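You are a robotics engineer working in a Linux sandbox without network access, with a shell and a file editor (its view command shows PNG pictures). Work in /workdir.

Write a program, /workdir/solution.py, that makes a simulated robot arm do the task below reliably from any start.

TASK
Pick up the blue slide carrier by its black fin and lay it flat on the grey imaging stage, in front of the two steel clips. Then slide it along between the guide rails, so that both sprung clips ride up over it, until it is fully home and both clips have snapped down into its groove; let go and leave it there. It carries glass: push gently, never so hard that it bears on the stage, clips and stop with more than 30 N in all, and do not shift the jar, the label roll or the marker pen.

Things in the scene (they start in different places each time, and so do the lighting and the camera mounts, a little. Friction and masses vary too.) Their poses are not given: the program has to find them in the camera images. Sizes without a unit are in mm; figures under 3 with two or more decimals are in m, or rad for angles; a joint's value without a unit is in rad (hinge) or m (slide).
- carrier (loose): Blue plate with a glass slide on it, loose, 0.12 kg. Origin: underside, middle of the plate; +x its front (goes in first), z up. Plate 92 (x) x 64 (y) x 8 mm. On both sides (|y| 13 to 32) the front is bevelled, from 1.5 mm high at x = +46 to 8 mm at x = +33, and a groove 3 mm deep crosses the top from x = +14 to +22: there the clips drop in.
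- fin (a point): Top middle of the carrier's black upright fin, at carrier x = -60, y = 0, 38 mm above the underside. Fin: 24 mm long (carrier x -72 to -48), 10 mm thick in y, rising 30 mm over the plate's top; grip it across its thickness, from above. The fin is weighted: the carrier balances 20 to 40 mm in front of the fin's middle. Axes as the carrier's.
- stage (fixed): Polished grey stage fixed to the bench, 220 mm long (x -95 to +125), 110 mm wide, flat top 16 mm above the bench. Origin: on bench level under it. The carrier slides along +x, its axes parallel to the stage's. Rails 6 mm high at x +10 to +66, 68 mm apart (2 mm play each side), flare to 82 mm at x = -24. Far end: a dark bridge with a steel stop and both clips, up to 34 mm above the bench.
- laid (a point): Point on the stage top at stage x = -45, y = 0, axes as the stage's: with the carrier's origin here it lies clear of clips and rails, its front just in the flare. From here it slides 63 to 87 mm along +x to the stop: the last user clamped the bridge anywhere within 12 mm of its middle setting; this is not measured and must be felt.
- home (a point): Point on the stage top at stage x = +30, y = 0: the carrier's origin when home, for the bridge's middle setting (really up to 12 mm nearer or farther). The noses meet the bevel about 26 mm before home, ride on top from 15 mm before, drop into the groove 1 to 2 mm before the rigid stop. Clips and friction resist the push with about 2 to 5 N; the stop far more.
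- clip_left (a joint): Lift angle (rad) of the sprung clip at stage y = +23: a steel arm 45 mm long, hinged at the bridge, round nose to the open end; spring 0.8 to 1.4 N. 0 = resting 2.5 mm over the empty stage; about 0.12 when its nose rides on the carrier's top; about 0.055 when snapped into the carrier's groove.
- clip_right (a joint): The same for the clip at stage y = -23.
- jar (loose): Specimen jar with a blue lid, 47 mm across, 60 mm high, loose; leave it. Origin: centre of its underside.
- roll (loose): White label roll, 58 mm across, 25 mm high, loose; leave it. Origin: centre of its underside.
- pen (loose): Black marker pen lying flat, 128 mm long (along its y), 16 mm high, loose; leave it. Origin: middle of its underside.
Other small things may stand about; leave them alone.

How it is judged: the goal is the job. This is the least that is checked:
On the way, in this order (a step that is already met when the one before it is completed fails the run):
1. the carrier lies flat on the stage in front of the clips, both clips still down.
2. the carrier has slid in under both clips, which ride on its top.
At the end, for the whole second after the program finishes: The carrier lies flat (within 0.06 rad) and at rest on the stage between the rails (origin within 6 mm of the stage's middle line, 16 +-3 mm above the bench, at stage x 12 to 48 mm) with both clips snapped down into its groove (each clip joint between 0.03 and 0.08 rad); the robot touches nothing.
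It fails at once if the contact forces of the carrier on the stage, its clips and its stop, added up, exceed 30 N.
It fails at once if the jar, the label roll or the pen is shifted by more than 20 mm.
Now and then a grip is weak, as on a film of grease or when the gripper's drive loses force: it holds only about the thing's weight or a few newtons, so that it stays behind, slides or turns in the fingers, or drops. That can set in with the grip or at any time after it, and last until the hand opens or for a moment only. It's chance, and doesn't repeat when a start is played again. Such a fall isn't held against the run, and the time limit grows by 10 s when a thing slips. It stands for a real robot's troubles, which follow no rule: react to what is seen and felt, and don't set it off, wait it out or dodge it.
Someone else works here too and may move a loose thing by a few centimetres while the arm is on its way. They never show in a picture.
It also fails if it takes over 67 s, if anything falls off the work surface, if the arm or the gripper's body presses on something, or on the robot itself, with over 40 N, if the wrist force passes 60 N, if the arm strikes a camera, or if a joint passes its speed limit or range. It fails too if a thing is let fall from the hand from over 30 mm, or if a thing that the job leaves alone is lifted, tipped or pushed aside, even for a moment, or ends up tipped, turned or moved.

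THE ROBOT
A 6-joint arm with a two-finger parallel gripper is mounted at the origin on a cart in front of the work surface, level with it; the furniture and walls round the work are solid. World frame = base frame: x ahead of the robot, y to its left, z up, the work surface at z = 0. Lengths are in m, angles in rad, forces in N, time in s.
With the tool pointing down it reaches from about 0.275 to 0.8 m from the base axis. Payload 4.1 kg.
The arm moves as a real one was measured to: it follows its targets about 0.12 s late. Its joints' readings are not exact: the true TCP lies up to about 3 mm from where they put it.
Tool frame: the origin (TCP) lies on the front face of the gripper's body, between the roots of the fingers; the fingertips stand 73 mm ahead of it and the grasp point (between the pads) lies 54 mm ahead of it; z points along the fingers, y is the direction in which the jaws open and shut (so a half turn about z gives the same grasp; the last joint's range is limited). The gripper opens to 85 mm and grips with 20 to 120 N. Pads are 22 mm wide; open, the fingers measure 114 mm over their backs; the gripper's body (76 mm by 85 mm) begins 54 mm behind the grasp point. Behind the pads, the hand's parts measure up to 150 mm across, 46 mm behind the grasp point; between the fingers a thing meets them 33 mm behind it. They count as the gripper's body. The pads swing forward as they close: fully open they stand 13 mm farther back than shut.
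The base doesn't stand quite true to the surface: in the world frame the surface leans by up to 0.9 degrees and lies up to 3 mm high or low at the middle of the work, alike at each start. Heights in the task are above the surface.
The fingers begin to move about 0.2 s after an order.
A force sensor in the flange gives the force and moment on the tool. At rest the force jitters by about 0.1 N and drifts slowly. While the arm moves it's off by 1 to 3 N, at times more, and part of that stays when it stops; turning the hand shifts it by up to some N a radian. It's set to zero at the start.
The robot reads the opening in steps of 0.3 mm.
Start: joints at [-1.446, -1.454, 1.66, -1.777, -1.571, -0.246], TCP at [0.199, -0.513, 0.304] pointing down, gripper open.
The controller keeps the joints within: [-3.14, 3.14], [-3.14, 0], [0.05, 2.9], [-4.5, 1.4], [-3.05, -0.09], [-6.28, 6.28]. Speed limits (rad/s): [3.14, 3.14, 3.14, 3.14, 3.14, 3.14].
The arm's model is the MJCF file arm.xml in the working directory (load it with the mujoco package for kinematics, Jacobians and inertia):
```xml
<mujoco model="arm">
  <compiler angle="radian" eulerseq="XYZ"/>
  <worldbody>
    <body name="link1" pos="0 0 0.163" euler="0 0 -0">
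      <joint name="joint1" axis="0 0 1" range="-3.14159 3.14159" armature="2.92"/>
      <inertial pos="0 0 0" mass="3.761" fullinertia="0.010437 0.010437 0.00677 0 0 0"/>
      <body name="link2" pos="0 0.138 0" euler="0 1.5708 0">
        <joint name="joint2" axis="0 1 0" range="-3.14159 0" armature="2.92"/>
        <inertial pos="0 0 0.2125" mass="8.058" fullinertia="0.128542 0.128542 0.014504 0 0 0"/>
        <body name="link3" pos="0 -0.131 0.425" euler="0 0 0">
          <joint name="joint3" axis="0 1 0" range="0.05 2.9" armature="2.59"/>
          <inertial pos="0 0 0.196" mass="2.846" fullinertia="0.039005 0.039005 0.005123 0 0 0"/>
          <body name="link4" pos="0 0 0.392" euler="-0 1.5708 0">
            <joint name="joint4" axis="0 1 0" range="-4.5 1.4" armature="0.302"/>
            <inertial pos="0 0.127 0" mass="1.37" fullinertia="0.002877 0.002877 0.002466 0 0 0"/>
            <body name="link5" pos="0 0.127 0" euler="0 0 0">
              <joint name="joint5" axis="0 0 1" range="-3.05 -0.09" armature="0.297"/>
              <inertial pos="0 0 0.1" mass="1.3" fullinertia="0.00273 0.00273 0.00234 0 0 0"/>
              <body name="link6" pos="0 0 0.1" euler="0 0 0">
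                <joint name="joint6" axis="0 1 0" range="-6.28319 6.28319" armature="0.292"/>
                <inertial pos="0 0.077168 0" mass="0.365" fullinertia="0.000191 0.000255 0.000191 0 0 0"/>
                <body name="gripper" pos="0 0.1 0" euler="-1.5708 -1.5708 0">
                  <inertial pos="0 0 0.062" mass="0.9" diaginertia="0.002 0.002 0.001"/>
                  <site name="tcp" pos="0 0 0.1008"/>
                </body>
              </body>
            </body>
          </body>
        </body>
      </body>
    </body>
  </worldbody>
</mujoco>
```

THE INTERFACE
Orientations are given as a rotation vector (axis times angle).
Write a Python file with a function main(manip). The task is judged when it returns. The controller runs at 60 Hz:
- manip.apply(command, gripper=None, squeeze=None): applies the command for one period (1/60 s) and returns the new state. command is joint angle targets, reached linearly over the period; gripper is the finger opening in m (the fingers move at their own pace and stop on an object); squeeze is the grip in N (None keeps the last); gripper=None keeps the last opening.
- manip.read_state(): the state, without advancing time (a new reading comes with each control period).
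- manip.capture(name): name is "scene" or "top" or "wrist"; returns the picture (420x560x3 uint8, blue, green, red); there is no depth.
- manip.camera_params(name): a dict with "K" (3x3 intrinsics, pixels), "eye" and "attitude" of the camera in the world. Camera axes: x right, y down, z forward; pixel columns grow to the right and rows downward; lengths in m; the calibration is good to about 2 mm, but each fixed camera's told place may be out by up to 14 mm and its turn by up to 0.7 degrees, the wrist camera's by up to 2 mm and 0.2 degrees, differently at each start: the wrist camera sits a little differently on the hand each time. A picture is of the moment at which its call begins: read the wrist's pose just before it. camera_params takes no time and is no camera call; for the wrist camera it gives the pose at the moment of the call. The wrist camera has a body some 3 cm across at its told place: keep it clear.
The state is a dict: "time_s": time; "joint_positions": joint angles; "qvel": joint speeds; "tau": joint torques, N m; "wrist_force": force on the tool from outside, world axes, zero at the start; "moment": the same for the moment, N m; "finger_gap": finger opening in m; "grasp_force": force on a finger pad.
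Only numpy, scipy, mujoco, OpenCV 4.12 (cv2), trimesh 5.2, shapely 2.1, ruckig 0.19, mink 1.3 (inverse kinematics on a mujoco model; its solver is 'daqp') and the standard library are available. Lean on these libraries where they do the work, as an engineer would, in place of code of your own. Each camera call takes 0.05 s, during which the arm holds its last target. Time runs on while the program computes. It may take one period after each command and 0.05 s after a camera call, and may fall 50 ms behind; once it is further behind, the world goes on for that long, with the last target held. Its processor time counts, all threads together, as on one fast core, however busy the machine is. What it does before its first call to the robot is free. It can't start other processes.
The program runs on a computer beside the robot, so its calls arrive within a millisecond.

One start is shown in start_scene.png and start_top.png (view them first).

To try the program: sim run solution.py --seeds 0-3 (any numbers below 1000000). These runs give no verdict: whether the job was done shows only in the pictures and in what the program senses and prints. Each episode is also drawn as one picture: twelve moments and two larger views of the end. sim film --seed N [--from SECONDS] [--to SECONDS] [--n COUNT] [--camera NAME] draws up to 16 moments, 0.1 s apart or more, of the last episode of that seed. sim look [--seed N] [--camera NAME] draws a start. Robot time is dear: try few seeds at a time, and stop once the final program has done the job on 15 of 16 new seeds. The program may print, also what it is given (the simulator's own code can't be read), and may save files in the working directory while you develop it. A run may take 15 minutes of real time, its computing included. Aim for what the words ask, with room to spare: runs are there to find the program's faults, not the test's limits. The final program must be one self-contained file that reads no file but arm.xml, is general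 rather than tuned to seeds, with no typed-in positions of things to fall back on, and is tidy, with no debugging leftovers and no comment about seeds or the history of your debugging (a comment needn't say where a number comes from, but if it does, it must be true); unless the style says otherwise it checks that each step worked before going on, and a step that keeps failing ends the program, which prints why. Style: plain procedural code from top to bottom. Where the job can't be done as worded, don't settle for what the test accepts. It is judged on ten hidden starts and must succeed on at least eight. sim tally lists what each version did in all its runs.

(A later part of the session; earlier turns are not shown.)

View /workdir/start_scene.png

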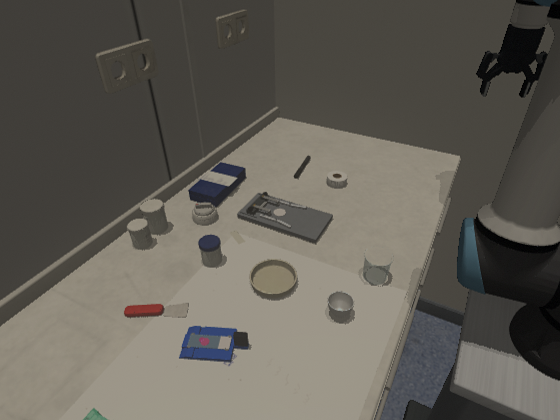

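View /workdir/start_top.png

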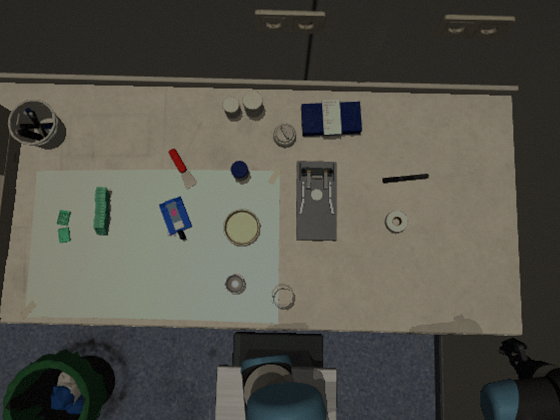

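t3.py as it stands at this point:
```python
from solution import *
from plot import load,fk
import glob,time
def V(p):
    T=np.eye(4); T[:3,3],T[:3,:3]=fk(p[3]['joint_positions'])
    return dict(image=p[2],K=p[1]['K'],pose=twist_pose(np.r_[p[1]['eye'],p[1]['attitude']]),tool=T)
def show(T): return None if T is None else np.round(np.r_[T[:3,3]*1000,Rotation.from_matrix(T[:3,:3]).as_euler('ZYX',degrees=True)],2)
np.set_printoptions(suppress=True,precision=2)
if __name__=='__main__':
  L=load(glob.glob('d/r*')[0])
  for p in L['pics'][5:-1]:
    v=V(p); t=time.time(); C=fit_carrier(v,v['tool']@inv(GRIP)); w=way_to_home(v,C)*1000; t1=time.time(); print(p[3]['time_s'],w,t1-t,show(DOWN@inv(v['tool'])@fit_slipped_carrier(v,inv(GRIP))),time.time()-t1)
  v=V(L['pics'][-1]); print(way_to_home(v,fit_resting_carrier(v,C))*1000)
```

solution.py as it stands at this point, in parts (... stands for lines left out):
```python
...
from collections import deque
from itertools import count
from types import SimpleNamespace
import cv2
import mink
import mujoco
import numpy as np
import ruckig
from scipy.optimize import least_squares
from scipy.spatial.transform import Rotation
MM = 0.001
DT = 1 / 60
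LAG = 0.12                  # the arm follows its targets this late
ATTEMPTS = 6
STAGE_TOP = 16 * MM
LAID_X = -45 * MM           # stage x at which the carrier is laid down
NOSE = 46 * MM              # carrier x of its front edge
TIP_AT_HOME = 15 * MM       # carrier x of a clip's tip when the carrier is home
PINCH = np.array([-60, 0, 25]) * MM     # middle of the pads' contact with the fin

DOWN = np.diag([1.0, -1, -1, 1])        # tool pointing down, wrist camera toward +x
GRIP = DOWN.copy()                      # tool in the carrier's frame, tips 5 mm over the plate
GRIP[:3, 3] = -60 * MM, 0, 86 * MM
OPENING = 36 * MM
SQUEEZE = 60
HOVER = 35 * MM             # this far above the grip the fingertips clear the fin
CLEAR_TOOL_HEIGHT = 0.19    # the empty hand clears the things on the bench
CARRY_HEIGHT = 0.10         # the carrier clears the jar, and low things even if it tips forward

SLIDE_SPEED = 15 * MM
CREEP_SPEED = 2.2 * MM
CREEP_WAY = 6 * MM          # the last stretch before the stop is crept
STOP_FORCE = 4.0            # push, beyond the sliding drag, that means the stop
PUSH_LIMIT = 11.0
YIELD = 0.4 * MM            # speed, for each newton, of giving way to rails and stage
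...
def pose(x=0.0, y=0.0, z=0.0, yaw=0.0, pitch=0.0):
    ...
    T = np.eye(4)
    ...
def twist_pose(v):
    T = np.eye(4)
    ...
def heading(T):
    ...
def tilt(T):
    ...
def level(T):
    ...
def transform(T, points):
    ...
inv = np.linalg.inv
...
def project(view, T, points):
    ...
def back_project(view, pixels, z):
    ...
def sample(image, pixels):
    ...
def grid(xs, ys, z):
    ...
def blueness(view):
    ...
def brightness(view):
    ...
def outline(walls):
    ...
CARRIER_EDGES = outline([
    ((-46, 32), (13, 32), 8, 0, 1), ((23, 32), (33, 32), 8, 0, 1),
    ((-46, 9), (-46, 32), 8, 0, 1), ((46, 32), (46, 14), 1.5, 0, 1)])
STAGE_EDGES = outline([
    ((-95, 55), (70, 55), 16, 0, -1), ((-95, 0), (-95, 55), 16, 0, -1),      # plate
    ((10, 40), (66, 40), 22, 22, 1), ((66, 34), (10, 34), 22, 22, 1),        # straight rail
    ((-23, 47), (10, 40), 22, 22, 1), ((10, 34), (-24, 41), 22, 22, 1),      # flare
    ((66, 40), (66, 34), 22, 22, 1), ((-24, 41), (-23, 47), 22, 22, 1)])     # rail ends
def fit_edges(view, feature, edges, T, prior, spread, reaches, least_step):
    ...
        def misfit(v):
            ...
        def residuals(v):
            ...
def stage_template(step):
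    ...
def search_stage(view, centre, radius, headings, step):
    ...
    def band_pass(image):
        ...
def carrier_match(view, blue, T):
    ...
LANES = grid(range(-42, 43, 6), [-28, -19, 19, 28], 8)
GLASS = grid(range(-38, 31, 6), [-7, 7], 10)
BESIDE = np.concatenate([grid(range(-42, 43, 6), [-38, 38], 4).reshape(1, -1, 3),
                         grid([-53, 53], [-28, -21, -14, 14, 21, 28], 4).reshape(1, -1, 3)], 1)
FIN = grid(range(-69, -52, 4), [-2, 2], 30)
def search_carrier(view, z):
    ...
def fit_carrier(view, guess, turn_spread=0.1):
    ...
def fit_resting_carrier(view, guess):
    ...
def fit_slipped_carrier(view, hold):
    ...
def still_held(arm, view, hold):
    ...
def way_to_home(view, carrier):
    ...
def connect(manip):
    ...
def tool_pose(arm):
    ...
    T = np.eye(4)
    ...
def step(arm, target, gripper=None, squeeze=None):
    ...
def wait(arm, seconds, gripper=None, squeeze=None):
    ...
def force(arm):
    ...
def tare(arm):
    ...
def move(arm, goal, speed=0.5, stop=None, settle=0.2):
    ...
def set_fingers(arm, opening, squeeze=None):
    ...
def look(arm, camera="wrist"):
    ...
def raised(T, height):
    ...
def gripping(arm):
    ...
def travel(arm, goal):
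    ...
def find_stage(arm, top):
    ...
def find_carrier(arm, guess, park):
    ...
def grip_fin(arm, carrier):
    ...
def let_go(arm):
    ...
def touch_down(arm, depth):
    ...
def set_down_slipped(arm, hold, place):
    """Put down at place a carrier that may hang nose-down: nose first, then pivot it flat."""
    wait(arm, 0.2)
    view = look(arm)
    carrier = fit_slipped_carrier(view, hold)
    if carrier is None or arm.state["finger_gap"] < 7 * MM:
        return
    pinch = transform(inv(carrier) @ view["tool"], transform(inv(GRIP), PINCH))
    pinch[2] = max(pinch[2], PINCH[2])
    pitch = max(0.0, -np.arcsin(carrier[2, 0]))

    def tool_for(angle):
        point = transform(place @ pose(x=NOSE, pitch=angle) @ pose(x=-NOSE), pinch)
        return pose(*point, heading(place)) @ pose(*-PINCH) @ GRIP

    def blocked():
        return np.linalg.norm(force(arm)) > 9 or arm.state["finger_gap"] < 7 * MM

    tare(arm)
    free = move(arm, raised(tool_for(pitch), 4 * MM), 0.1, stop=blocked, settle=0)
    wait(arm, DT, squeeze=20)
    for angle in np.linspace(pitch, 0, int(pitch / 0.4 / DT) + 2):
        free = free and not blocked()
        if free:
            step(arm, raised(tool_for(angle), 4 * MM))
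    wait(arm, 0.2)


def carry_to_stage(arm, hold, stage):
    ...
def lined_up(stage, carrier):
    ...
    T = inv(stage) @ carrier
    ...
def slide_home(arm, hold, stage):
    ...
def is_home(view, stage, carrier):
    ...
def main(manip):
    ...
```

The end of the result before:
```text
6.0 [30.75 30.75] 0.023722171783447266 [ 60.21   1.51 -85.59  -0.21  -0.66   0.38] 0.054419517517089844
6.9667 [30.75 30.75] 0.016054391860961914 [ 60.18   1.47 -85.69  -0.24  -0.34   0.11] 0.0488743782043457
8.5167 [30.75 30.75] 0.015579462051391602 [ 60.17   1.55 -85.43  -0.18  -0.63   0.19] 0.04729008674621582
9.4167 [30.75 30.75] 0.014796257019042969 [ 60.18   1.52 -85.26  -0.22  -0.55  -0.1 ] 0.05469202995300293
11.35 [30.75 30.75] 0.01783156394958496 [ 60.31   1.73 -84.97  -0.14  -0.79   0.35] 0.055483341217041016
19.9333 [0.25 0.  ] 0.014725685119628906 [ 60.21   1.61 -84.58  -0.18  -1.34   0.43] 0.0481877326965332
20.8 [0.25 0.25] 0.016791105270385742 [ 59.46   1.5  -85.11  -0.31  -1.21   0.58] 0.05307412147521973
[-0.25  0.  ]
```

```bash
cd /workdir; cat > summ.py <<'E'
import sys,glob,os
from t3 import *
for f in sorted(glob.glob('d/r*'),key=os.path.getmtime)[-int(sys.argv[1]):]:
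    L=load(f); t=L['t']; g=np.nonzero(L['gf']>5)[0]; e=g[-1]; R=L['R'][e]@np.diag([1,-1,-1])
    F=(L['F']-L['F'][e+8:e+16].mean(0))@R; k=(t>t[e]-2)&(t<=t[e]); k2=(t>t[e]-9.5)&(t<t[e]-2)
    v=V(L['pics'][-1]); C=fit_resting_carrier(v,v['tool']@inv(GRIP)@pose(z=-HOVER))
    print(f,'T %.1f'%t[-1],'stop Fx %.1f Fz %.1f'%(F[k,0].min(),F[k,2].max()),'before: min',F[k2].min(0),'max',F[k2].max(0),'way',None if C is None else way_to_home(v,C)*1000)
E
cat solution.py wrap.py > dev.py; sim run dev.py --seeds 2-5; python summ.py 4; python plot.py last 5 60
```

View /workdir/m.png

```text
seed 2: ran (26.21 s, 0.19 s of it while the program computed)
  peaks (forces smoothed over 0.04 s; joint_speed as a share of its limit): {'wrist_N': 8.21, 'joint_speed': 0.35}; upsets: ['carrier was moved 19 mm at 3.0 s']
  printed:
    Done: the carrier is against the stop, with both clips in its groove.
    d/r220667603.pk
seed 3: ran (25.14 s, 0.23 s of it while the program computed)
  peaks (forces smoothed over 0.04 s; joint_speed as a share of its limit): {'wrist_N': 7.53, 'joint_speed': 0.36}; upsets: ['carrier was moved 25 mm at 2.7 s']
  printed:
    Done: the carrier is against the stop, with both clips in its groove.
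    d/r220656433.pk
seed 4: ran (26.2 s, 0.15 s of it while the program computed)
  peaks (forces smoothed over 0.04 s; joint_speed as a share of its limit): {'wrist_N': 8.56, 'joint_speed': 0.33}
  printed:
    Done: the carrier is against the stop, with both clips in its groove.
    d/r220664441.pk
seed 5: ran (24.84 s, 0.14 s of it while the program computed)
  peaks (forces smoothed over 0.04 s; joint_speed as a share of its limit): {'wrist_N': 8.52, 'joint_speed': 0.49}
  printed:
    Done: the carrier is against the stop, with both clips in its groove.
    d/r220660601.pk
seed 2 drawn, picture: /workdir/pics/film_9_2.png
seed 3 drawn, picture: /workdir/pics/film_9_3.png
seed 4 drawn, picture: /workdir/pics/film_9_4.png
seed 5 drawn, picture: /workdir/pics/film_9_5.png
4 run
d/r220656433.pk T 23.8 stop Fx -6.7 Fz 4.4 before: min [-3.58 -0.74 -1.51] max [1.79 0.62 5.04] way [0. 0.]
d/r220660601.pk T 23.5 stop Fx -7.8 Fz 4.7 before: min [-4.36 -1.01 -1.36] max [1.08 0.48 3.52] way [0. 0.]
d/r220664441.pk T 24.9 stop Fx -7.3 Fz 4.6 before: min [-3.38 -0.95 -2.17] max [1.88 0.59 2.41] way [0.   0.25]
d/r220667603.pk T 24.9 stop Fx -6.6 Fz 5.2 before: min [-3.58 -0.61 -1.35] max [1.27 0.97 1.95] way [0.25 0.  ]
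```

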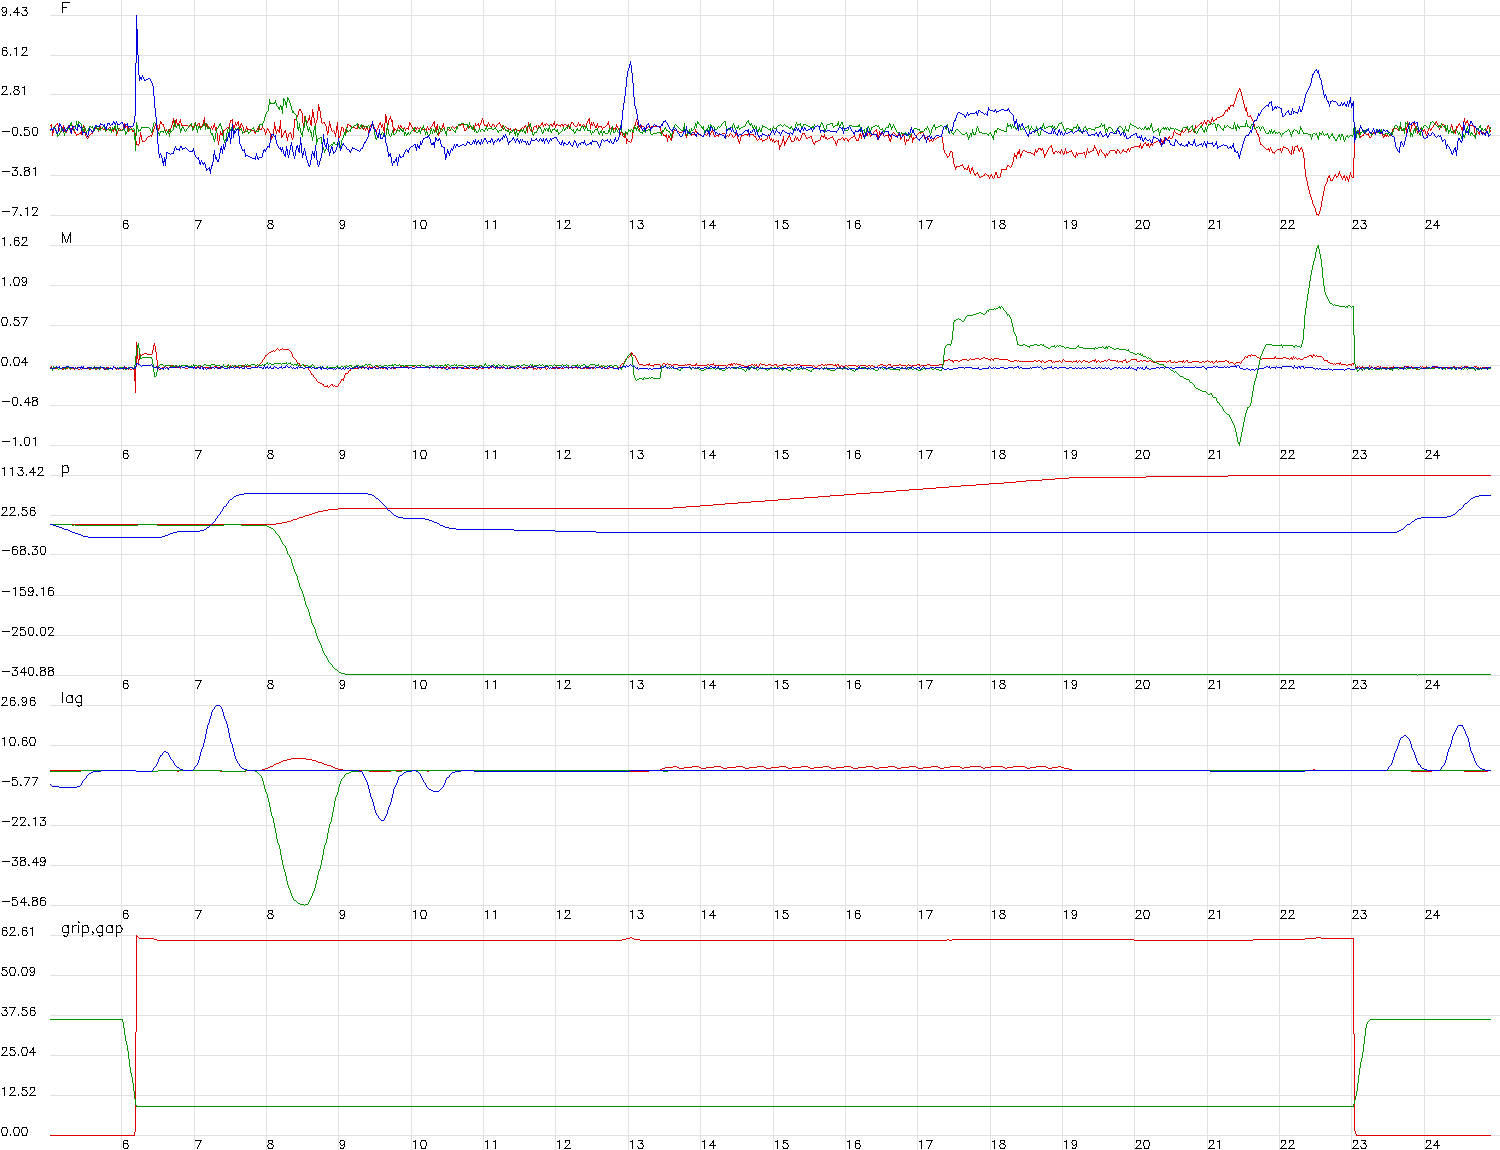

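```bash
cd /workdir; sim run dev.py --seeds 6-11 | grep -v drawn; python summ.py 6
```

```text
seed 6: ran (33.93 s, 0.24 s of it while the program computed)
  peaks (forces smoothed over 0.04 s; joint_speed as a share of its limit): {'wrist_N': 9.23, 'joint_speed': 0.34}
  printed:
    The carrier slipped in the fingers: setting it down for a new grip.
    Done: the carrier is against the stop, with both clips in its groove.
    d/r220752591.pk
seed 7: ran (25.0 s, 0.15 s of it while the program computed)
  peaks (forces smoothed over 0.04 s; joint_speed as a share of its limit): {'wrist_N': 8.18, 'joint_speed': 0.33}
  printed:
    Done: the carrier is against the stop, with both clips in its groove.
    d/r220739590.pk
seed 8: ran (26.65 s, 0.22 s of it while the program computed)
  peaks (forces smoothed over 0.04 s; joint_speed as a share of its limit): {'wrist_N': 8.4, 'joint_speed': 0.58}; upsets: ['carrier was moved 16 mm at 3.0 s']
  printed:
    Done: the carrier is against the stop, with both clips in its groove.
    d/r220747709.pk
seed 9: ran (26.67 s, 0.14 s of it while the program computed)
  peaks (forces smoothed over 0.04 s; joint_speed as a share of its limit): {'wrist_N': 7.49, 'joint_speed': 0.54}; upsets: ['carrier was moved 22 mm at 3.1 s']
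  printed:
    Done: the carrier is against the stop, with both clips in its groove.
    d/r220757602.pk
seed 10: ran (26.05 s, 0.15 s of it while the program computed)
  peaks (forces smoothed over 0.04 s; joint_speed as a share of its limit): {'wrist_N': 8.87, 'joint_speed': 0.34}
  printed:
    Done: the carrier is against the stop, with both clips in its groove.
    d/r220783161.pk
seed 11: ran (31.62 s, 0.12 s of it while the program computed)
  peaks (forces smoothed over 0.04 s; joint_speed as a share of its limit): {'wrist_N': 10.12, 'joint_speed': 0.34}
  printed:
    The carrier slipped in the fingers: setting it down for a new grip.
    Done: the carrier is against the stop, with both clips in its groove.
    d/r220805838.pk
6 run
d/r220739590.pk T 23.7 stop Fx -7.1 Fz 5.3 before: min [-3.79 -0.84 -1.31] max [1.23 0.72 3.3 ] way [0.25 0.25]
d/r220747709.pk T 25.3 stop Fx -7.6 Fz 4.8 before: min [-3.29 -0.76  0.03] max [1.55 1.08 3.17] way [0. 0.]
d/r220752591.pk T 32.5 stop Fx -6.7 Fz 5.1 before: min [-3.17 -0.58 -1.36] max [1.67 0.91 3.71] way [0.25 0.25]
d/r220757602.pk T 25.4 stop Fx -7.3 Fz 3.3 before: min [-4.01 -0.67 -0.52] max [1.15 0.9  2.88] way [-0.25 -0.25]
d/r220783161.pk T 24.8 stop Fx -7.1 Fz 5.8 before: min [-3.39 -0.59 -0.91] max [1.28 1.11 2.87] way [0. 0.]
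d/r220805838.pk T 30.3 stop Fx -7.0 Fz 5.6 before: min [-3.5  -0.83 -1.27] max [1.74 0.88 6.23] way [0.25 0.25]
```

```bash
cd /workdir; python plot.py d/r220752591.pk 5.5 18; cp m.png a.png; cp m2.png a2.png; python plot.py d/r220805838.pk 5.5 18; python -c "
import cv2,numpy as np
r=cv2.imread
cv2.imwrite('m.png',np.hstack([r('a.png'),r('m.png')])[:,:,:]);cv2.imwrite('m2.png',cv2.resize(np.vstack([r('a2.png'),r('m2.png')]),None,fx=.7,fy=.7))"
```

View /workdir/m.png

View /workdir/m2.png

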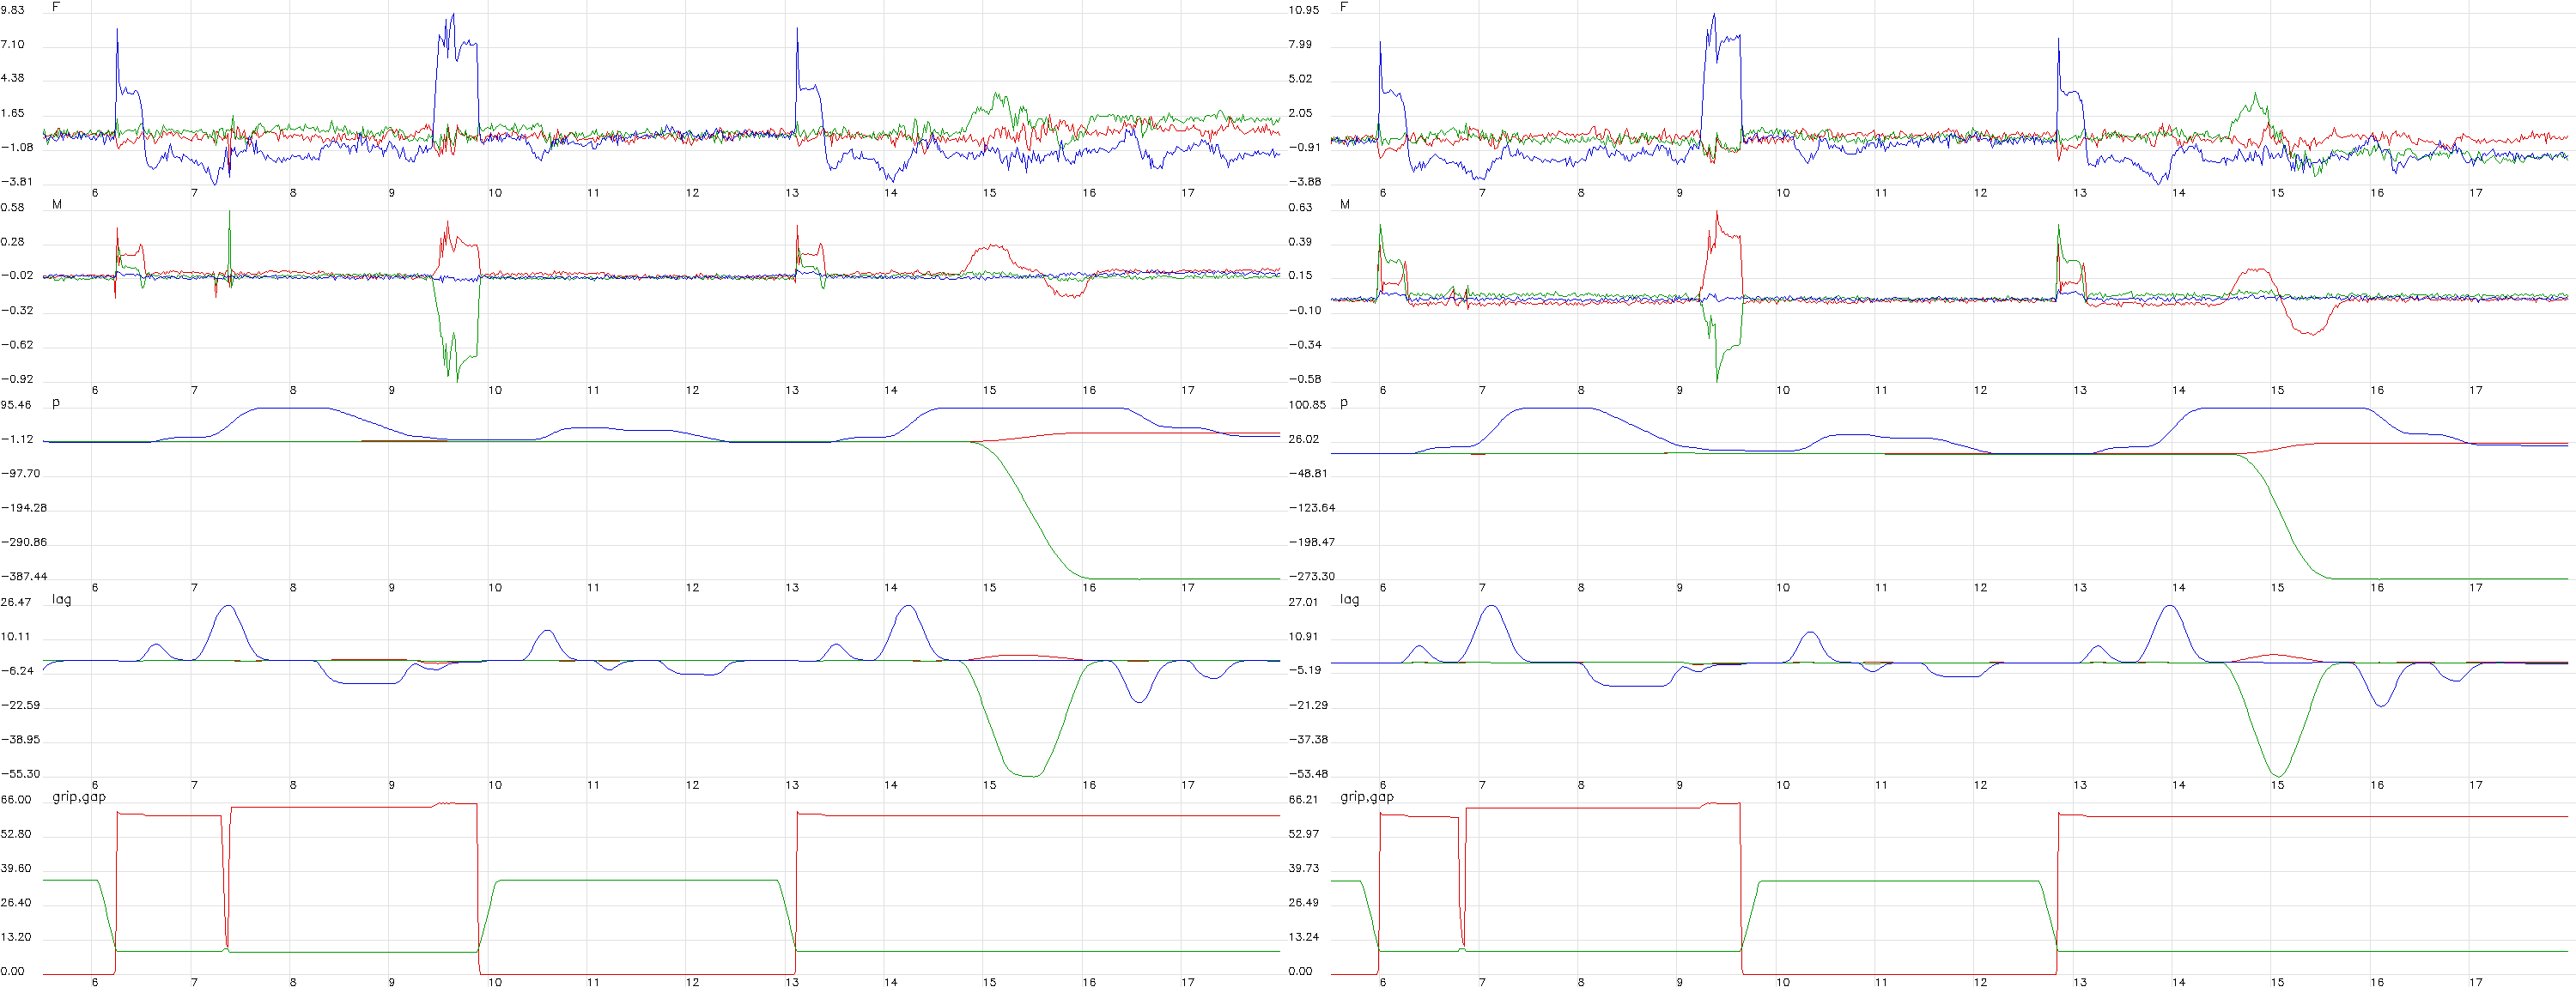

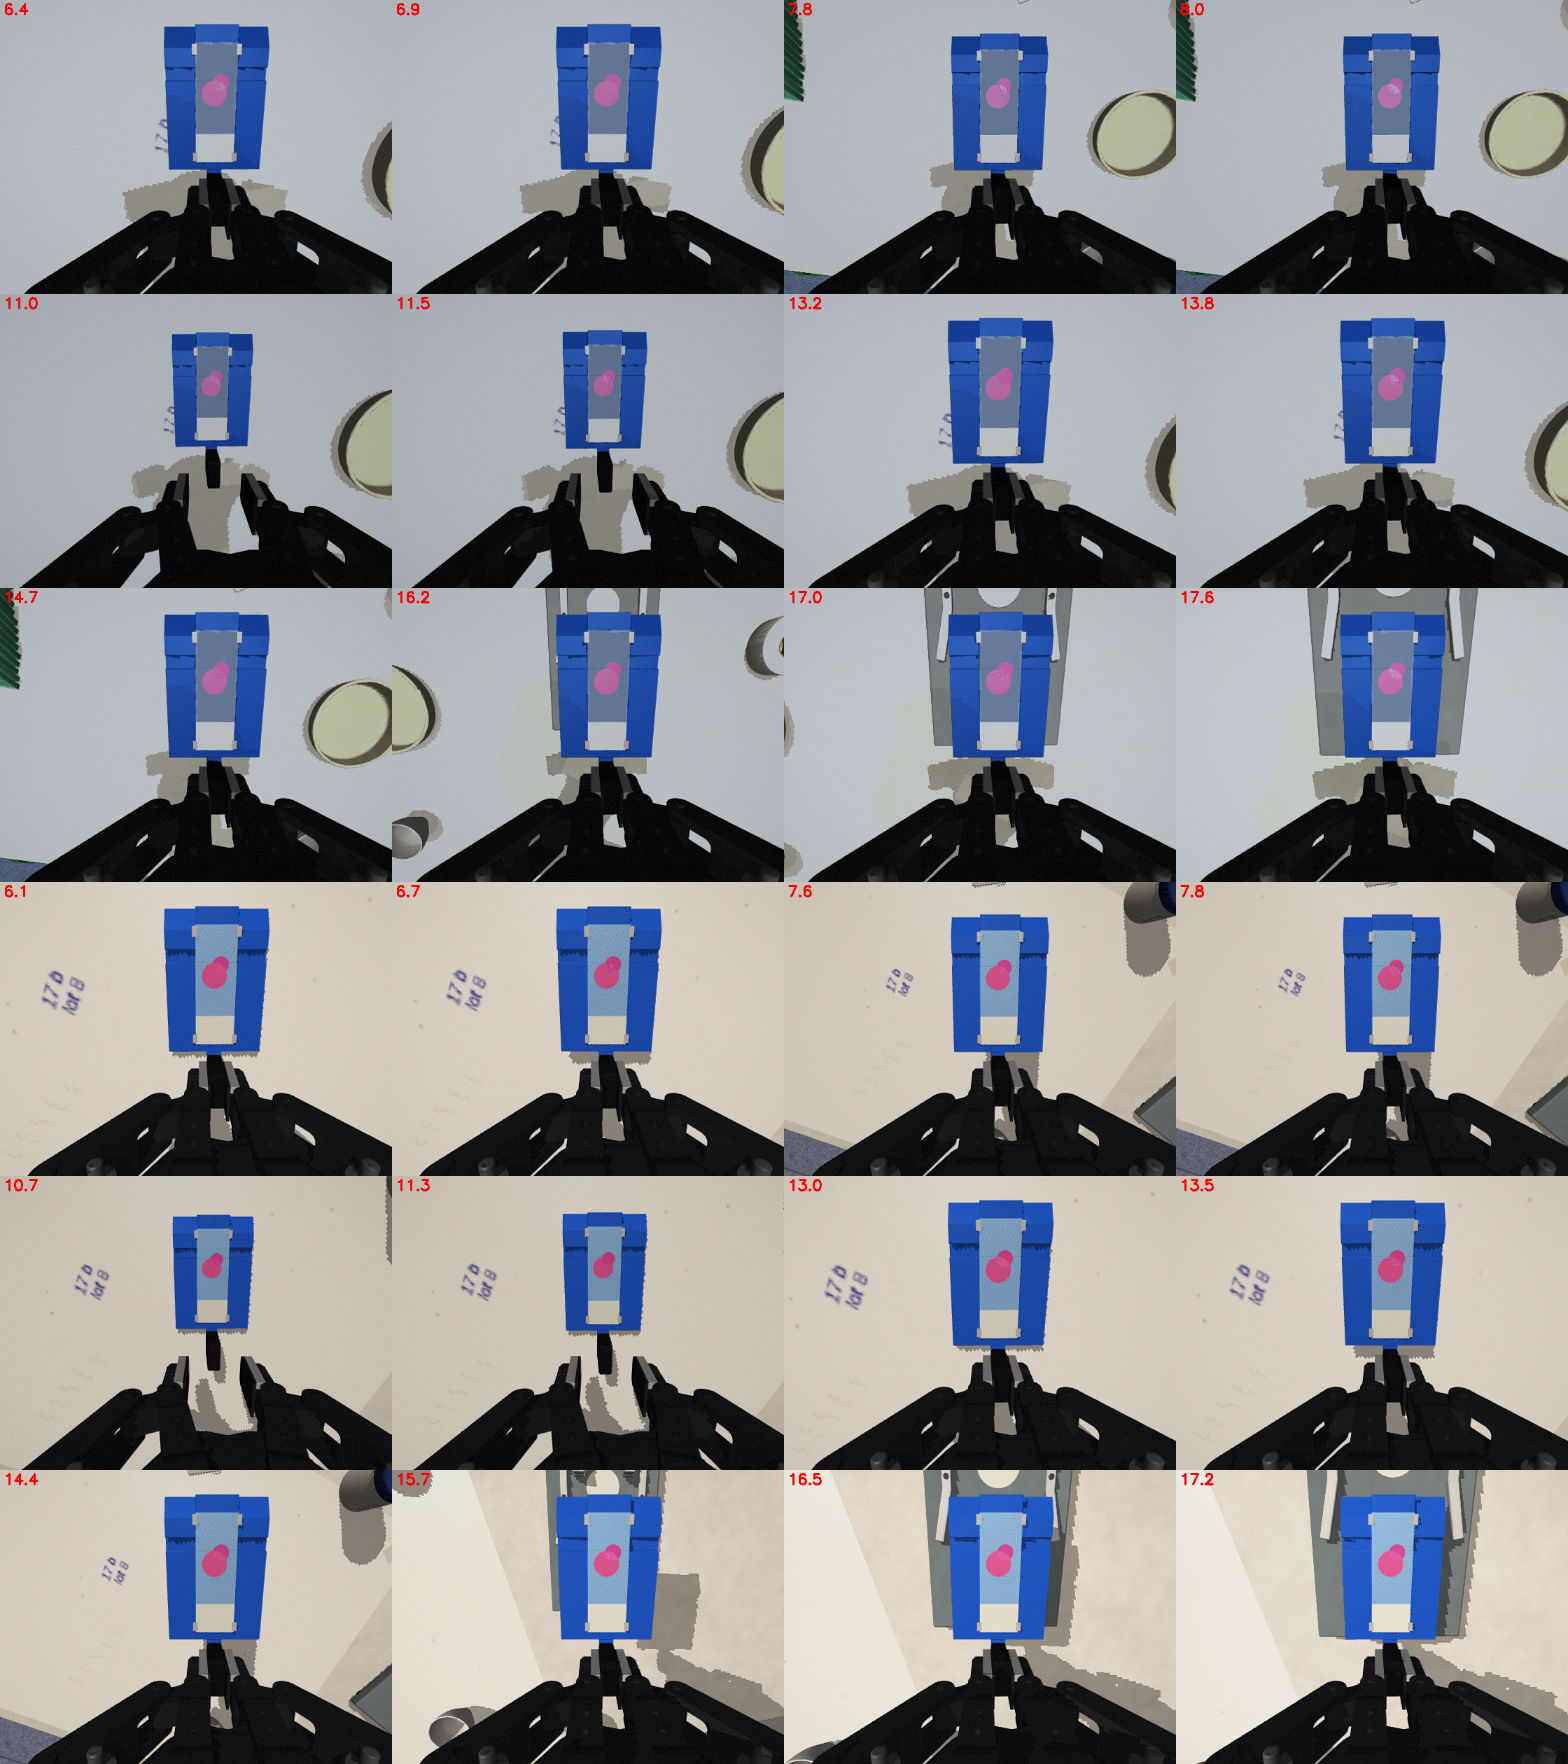

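```bash
cd /workdir; python - <<'E'
s=open('solution.py').read()
s=s.replace("SQUEEZE = 60\n","SQUEEZE = 32                # firm, yet a tipped carrier can be pivoted flat with a few newtons\n")
s=s.replace("    wait(arm, DT, squeeze=20)\n","").replace("np.linalg.norm(force(arm)) > 9 or","np.linalg.norm(force(arm)) > PUSH_LIMIT or")
open('solution.py','w').write(s)
E
cat > h_tilt.py <<'E'

_carry=carry_to_stage; _n=[0]
def carry_to_stage(arm,hold,stage):
    _n[0]+=1
    if _n[0]>1: return _carry(arm,hold,stage)
    set_fingers(arm,OPENING); C=arm.target@hold
    turn=C@pose(*PINCH,pitch=-0.8)@pose(*-PINCH)@inv(hold)
    move(arm,turn,.15); set_fingers(arm,0.0); move(arm,raised(turn,.11)); move(arm,raised(C@inv(hold),.11))
    laid=stage@pose(LAID_X,0,STAGE_TOP); move(arm,raised(laid,.09)@inv(hold)); print('t',arm.state['time_s'],still_held(arm,look(arm),hold))
    set_down_slipped(arm,hold,laid); return False,laid
E
cat > h_drop.py <<'E'

_step=step; _n=[0]
def step(arm,target,gripper=None,squeeze=None):
    if _n[0]==0 and gripping(arm) and target[1,3]<DROPY: _n[0]=1; gripper=.014; print('drop',arm.state['time_s'])
    elif 0<_n[0]<25:
        _n[0]+=1
        if _n[0]==25: gripper=0.0
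    _step(arm,target,gripper,squeeze)
E
cat solution.py h_tilt.py wrap.py > dev.py; sim run dev.py --seeds 12;  python plot.py last 11 24
```

View /workdir/m.png

View /workdir/m2.png

```text
seed 12: ran (43.48 s, 0.22 s of it while the program computed)
  peaks (forces smoothed over 0.04 s; joint_speed as a share of its limit): {'wrist_N': 11.78, 'joint_speed': 0.7}
  printed:
    t 12.6833 None
    The carrier slipped in the fingers: setting it down for a new grip.
    Done: the carrier is against the stop, with both clips in its groove.
    d/r220948084.pk
seed 12 drawn, picture: /workdir/pics/film_16_12.png
1 run
```

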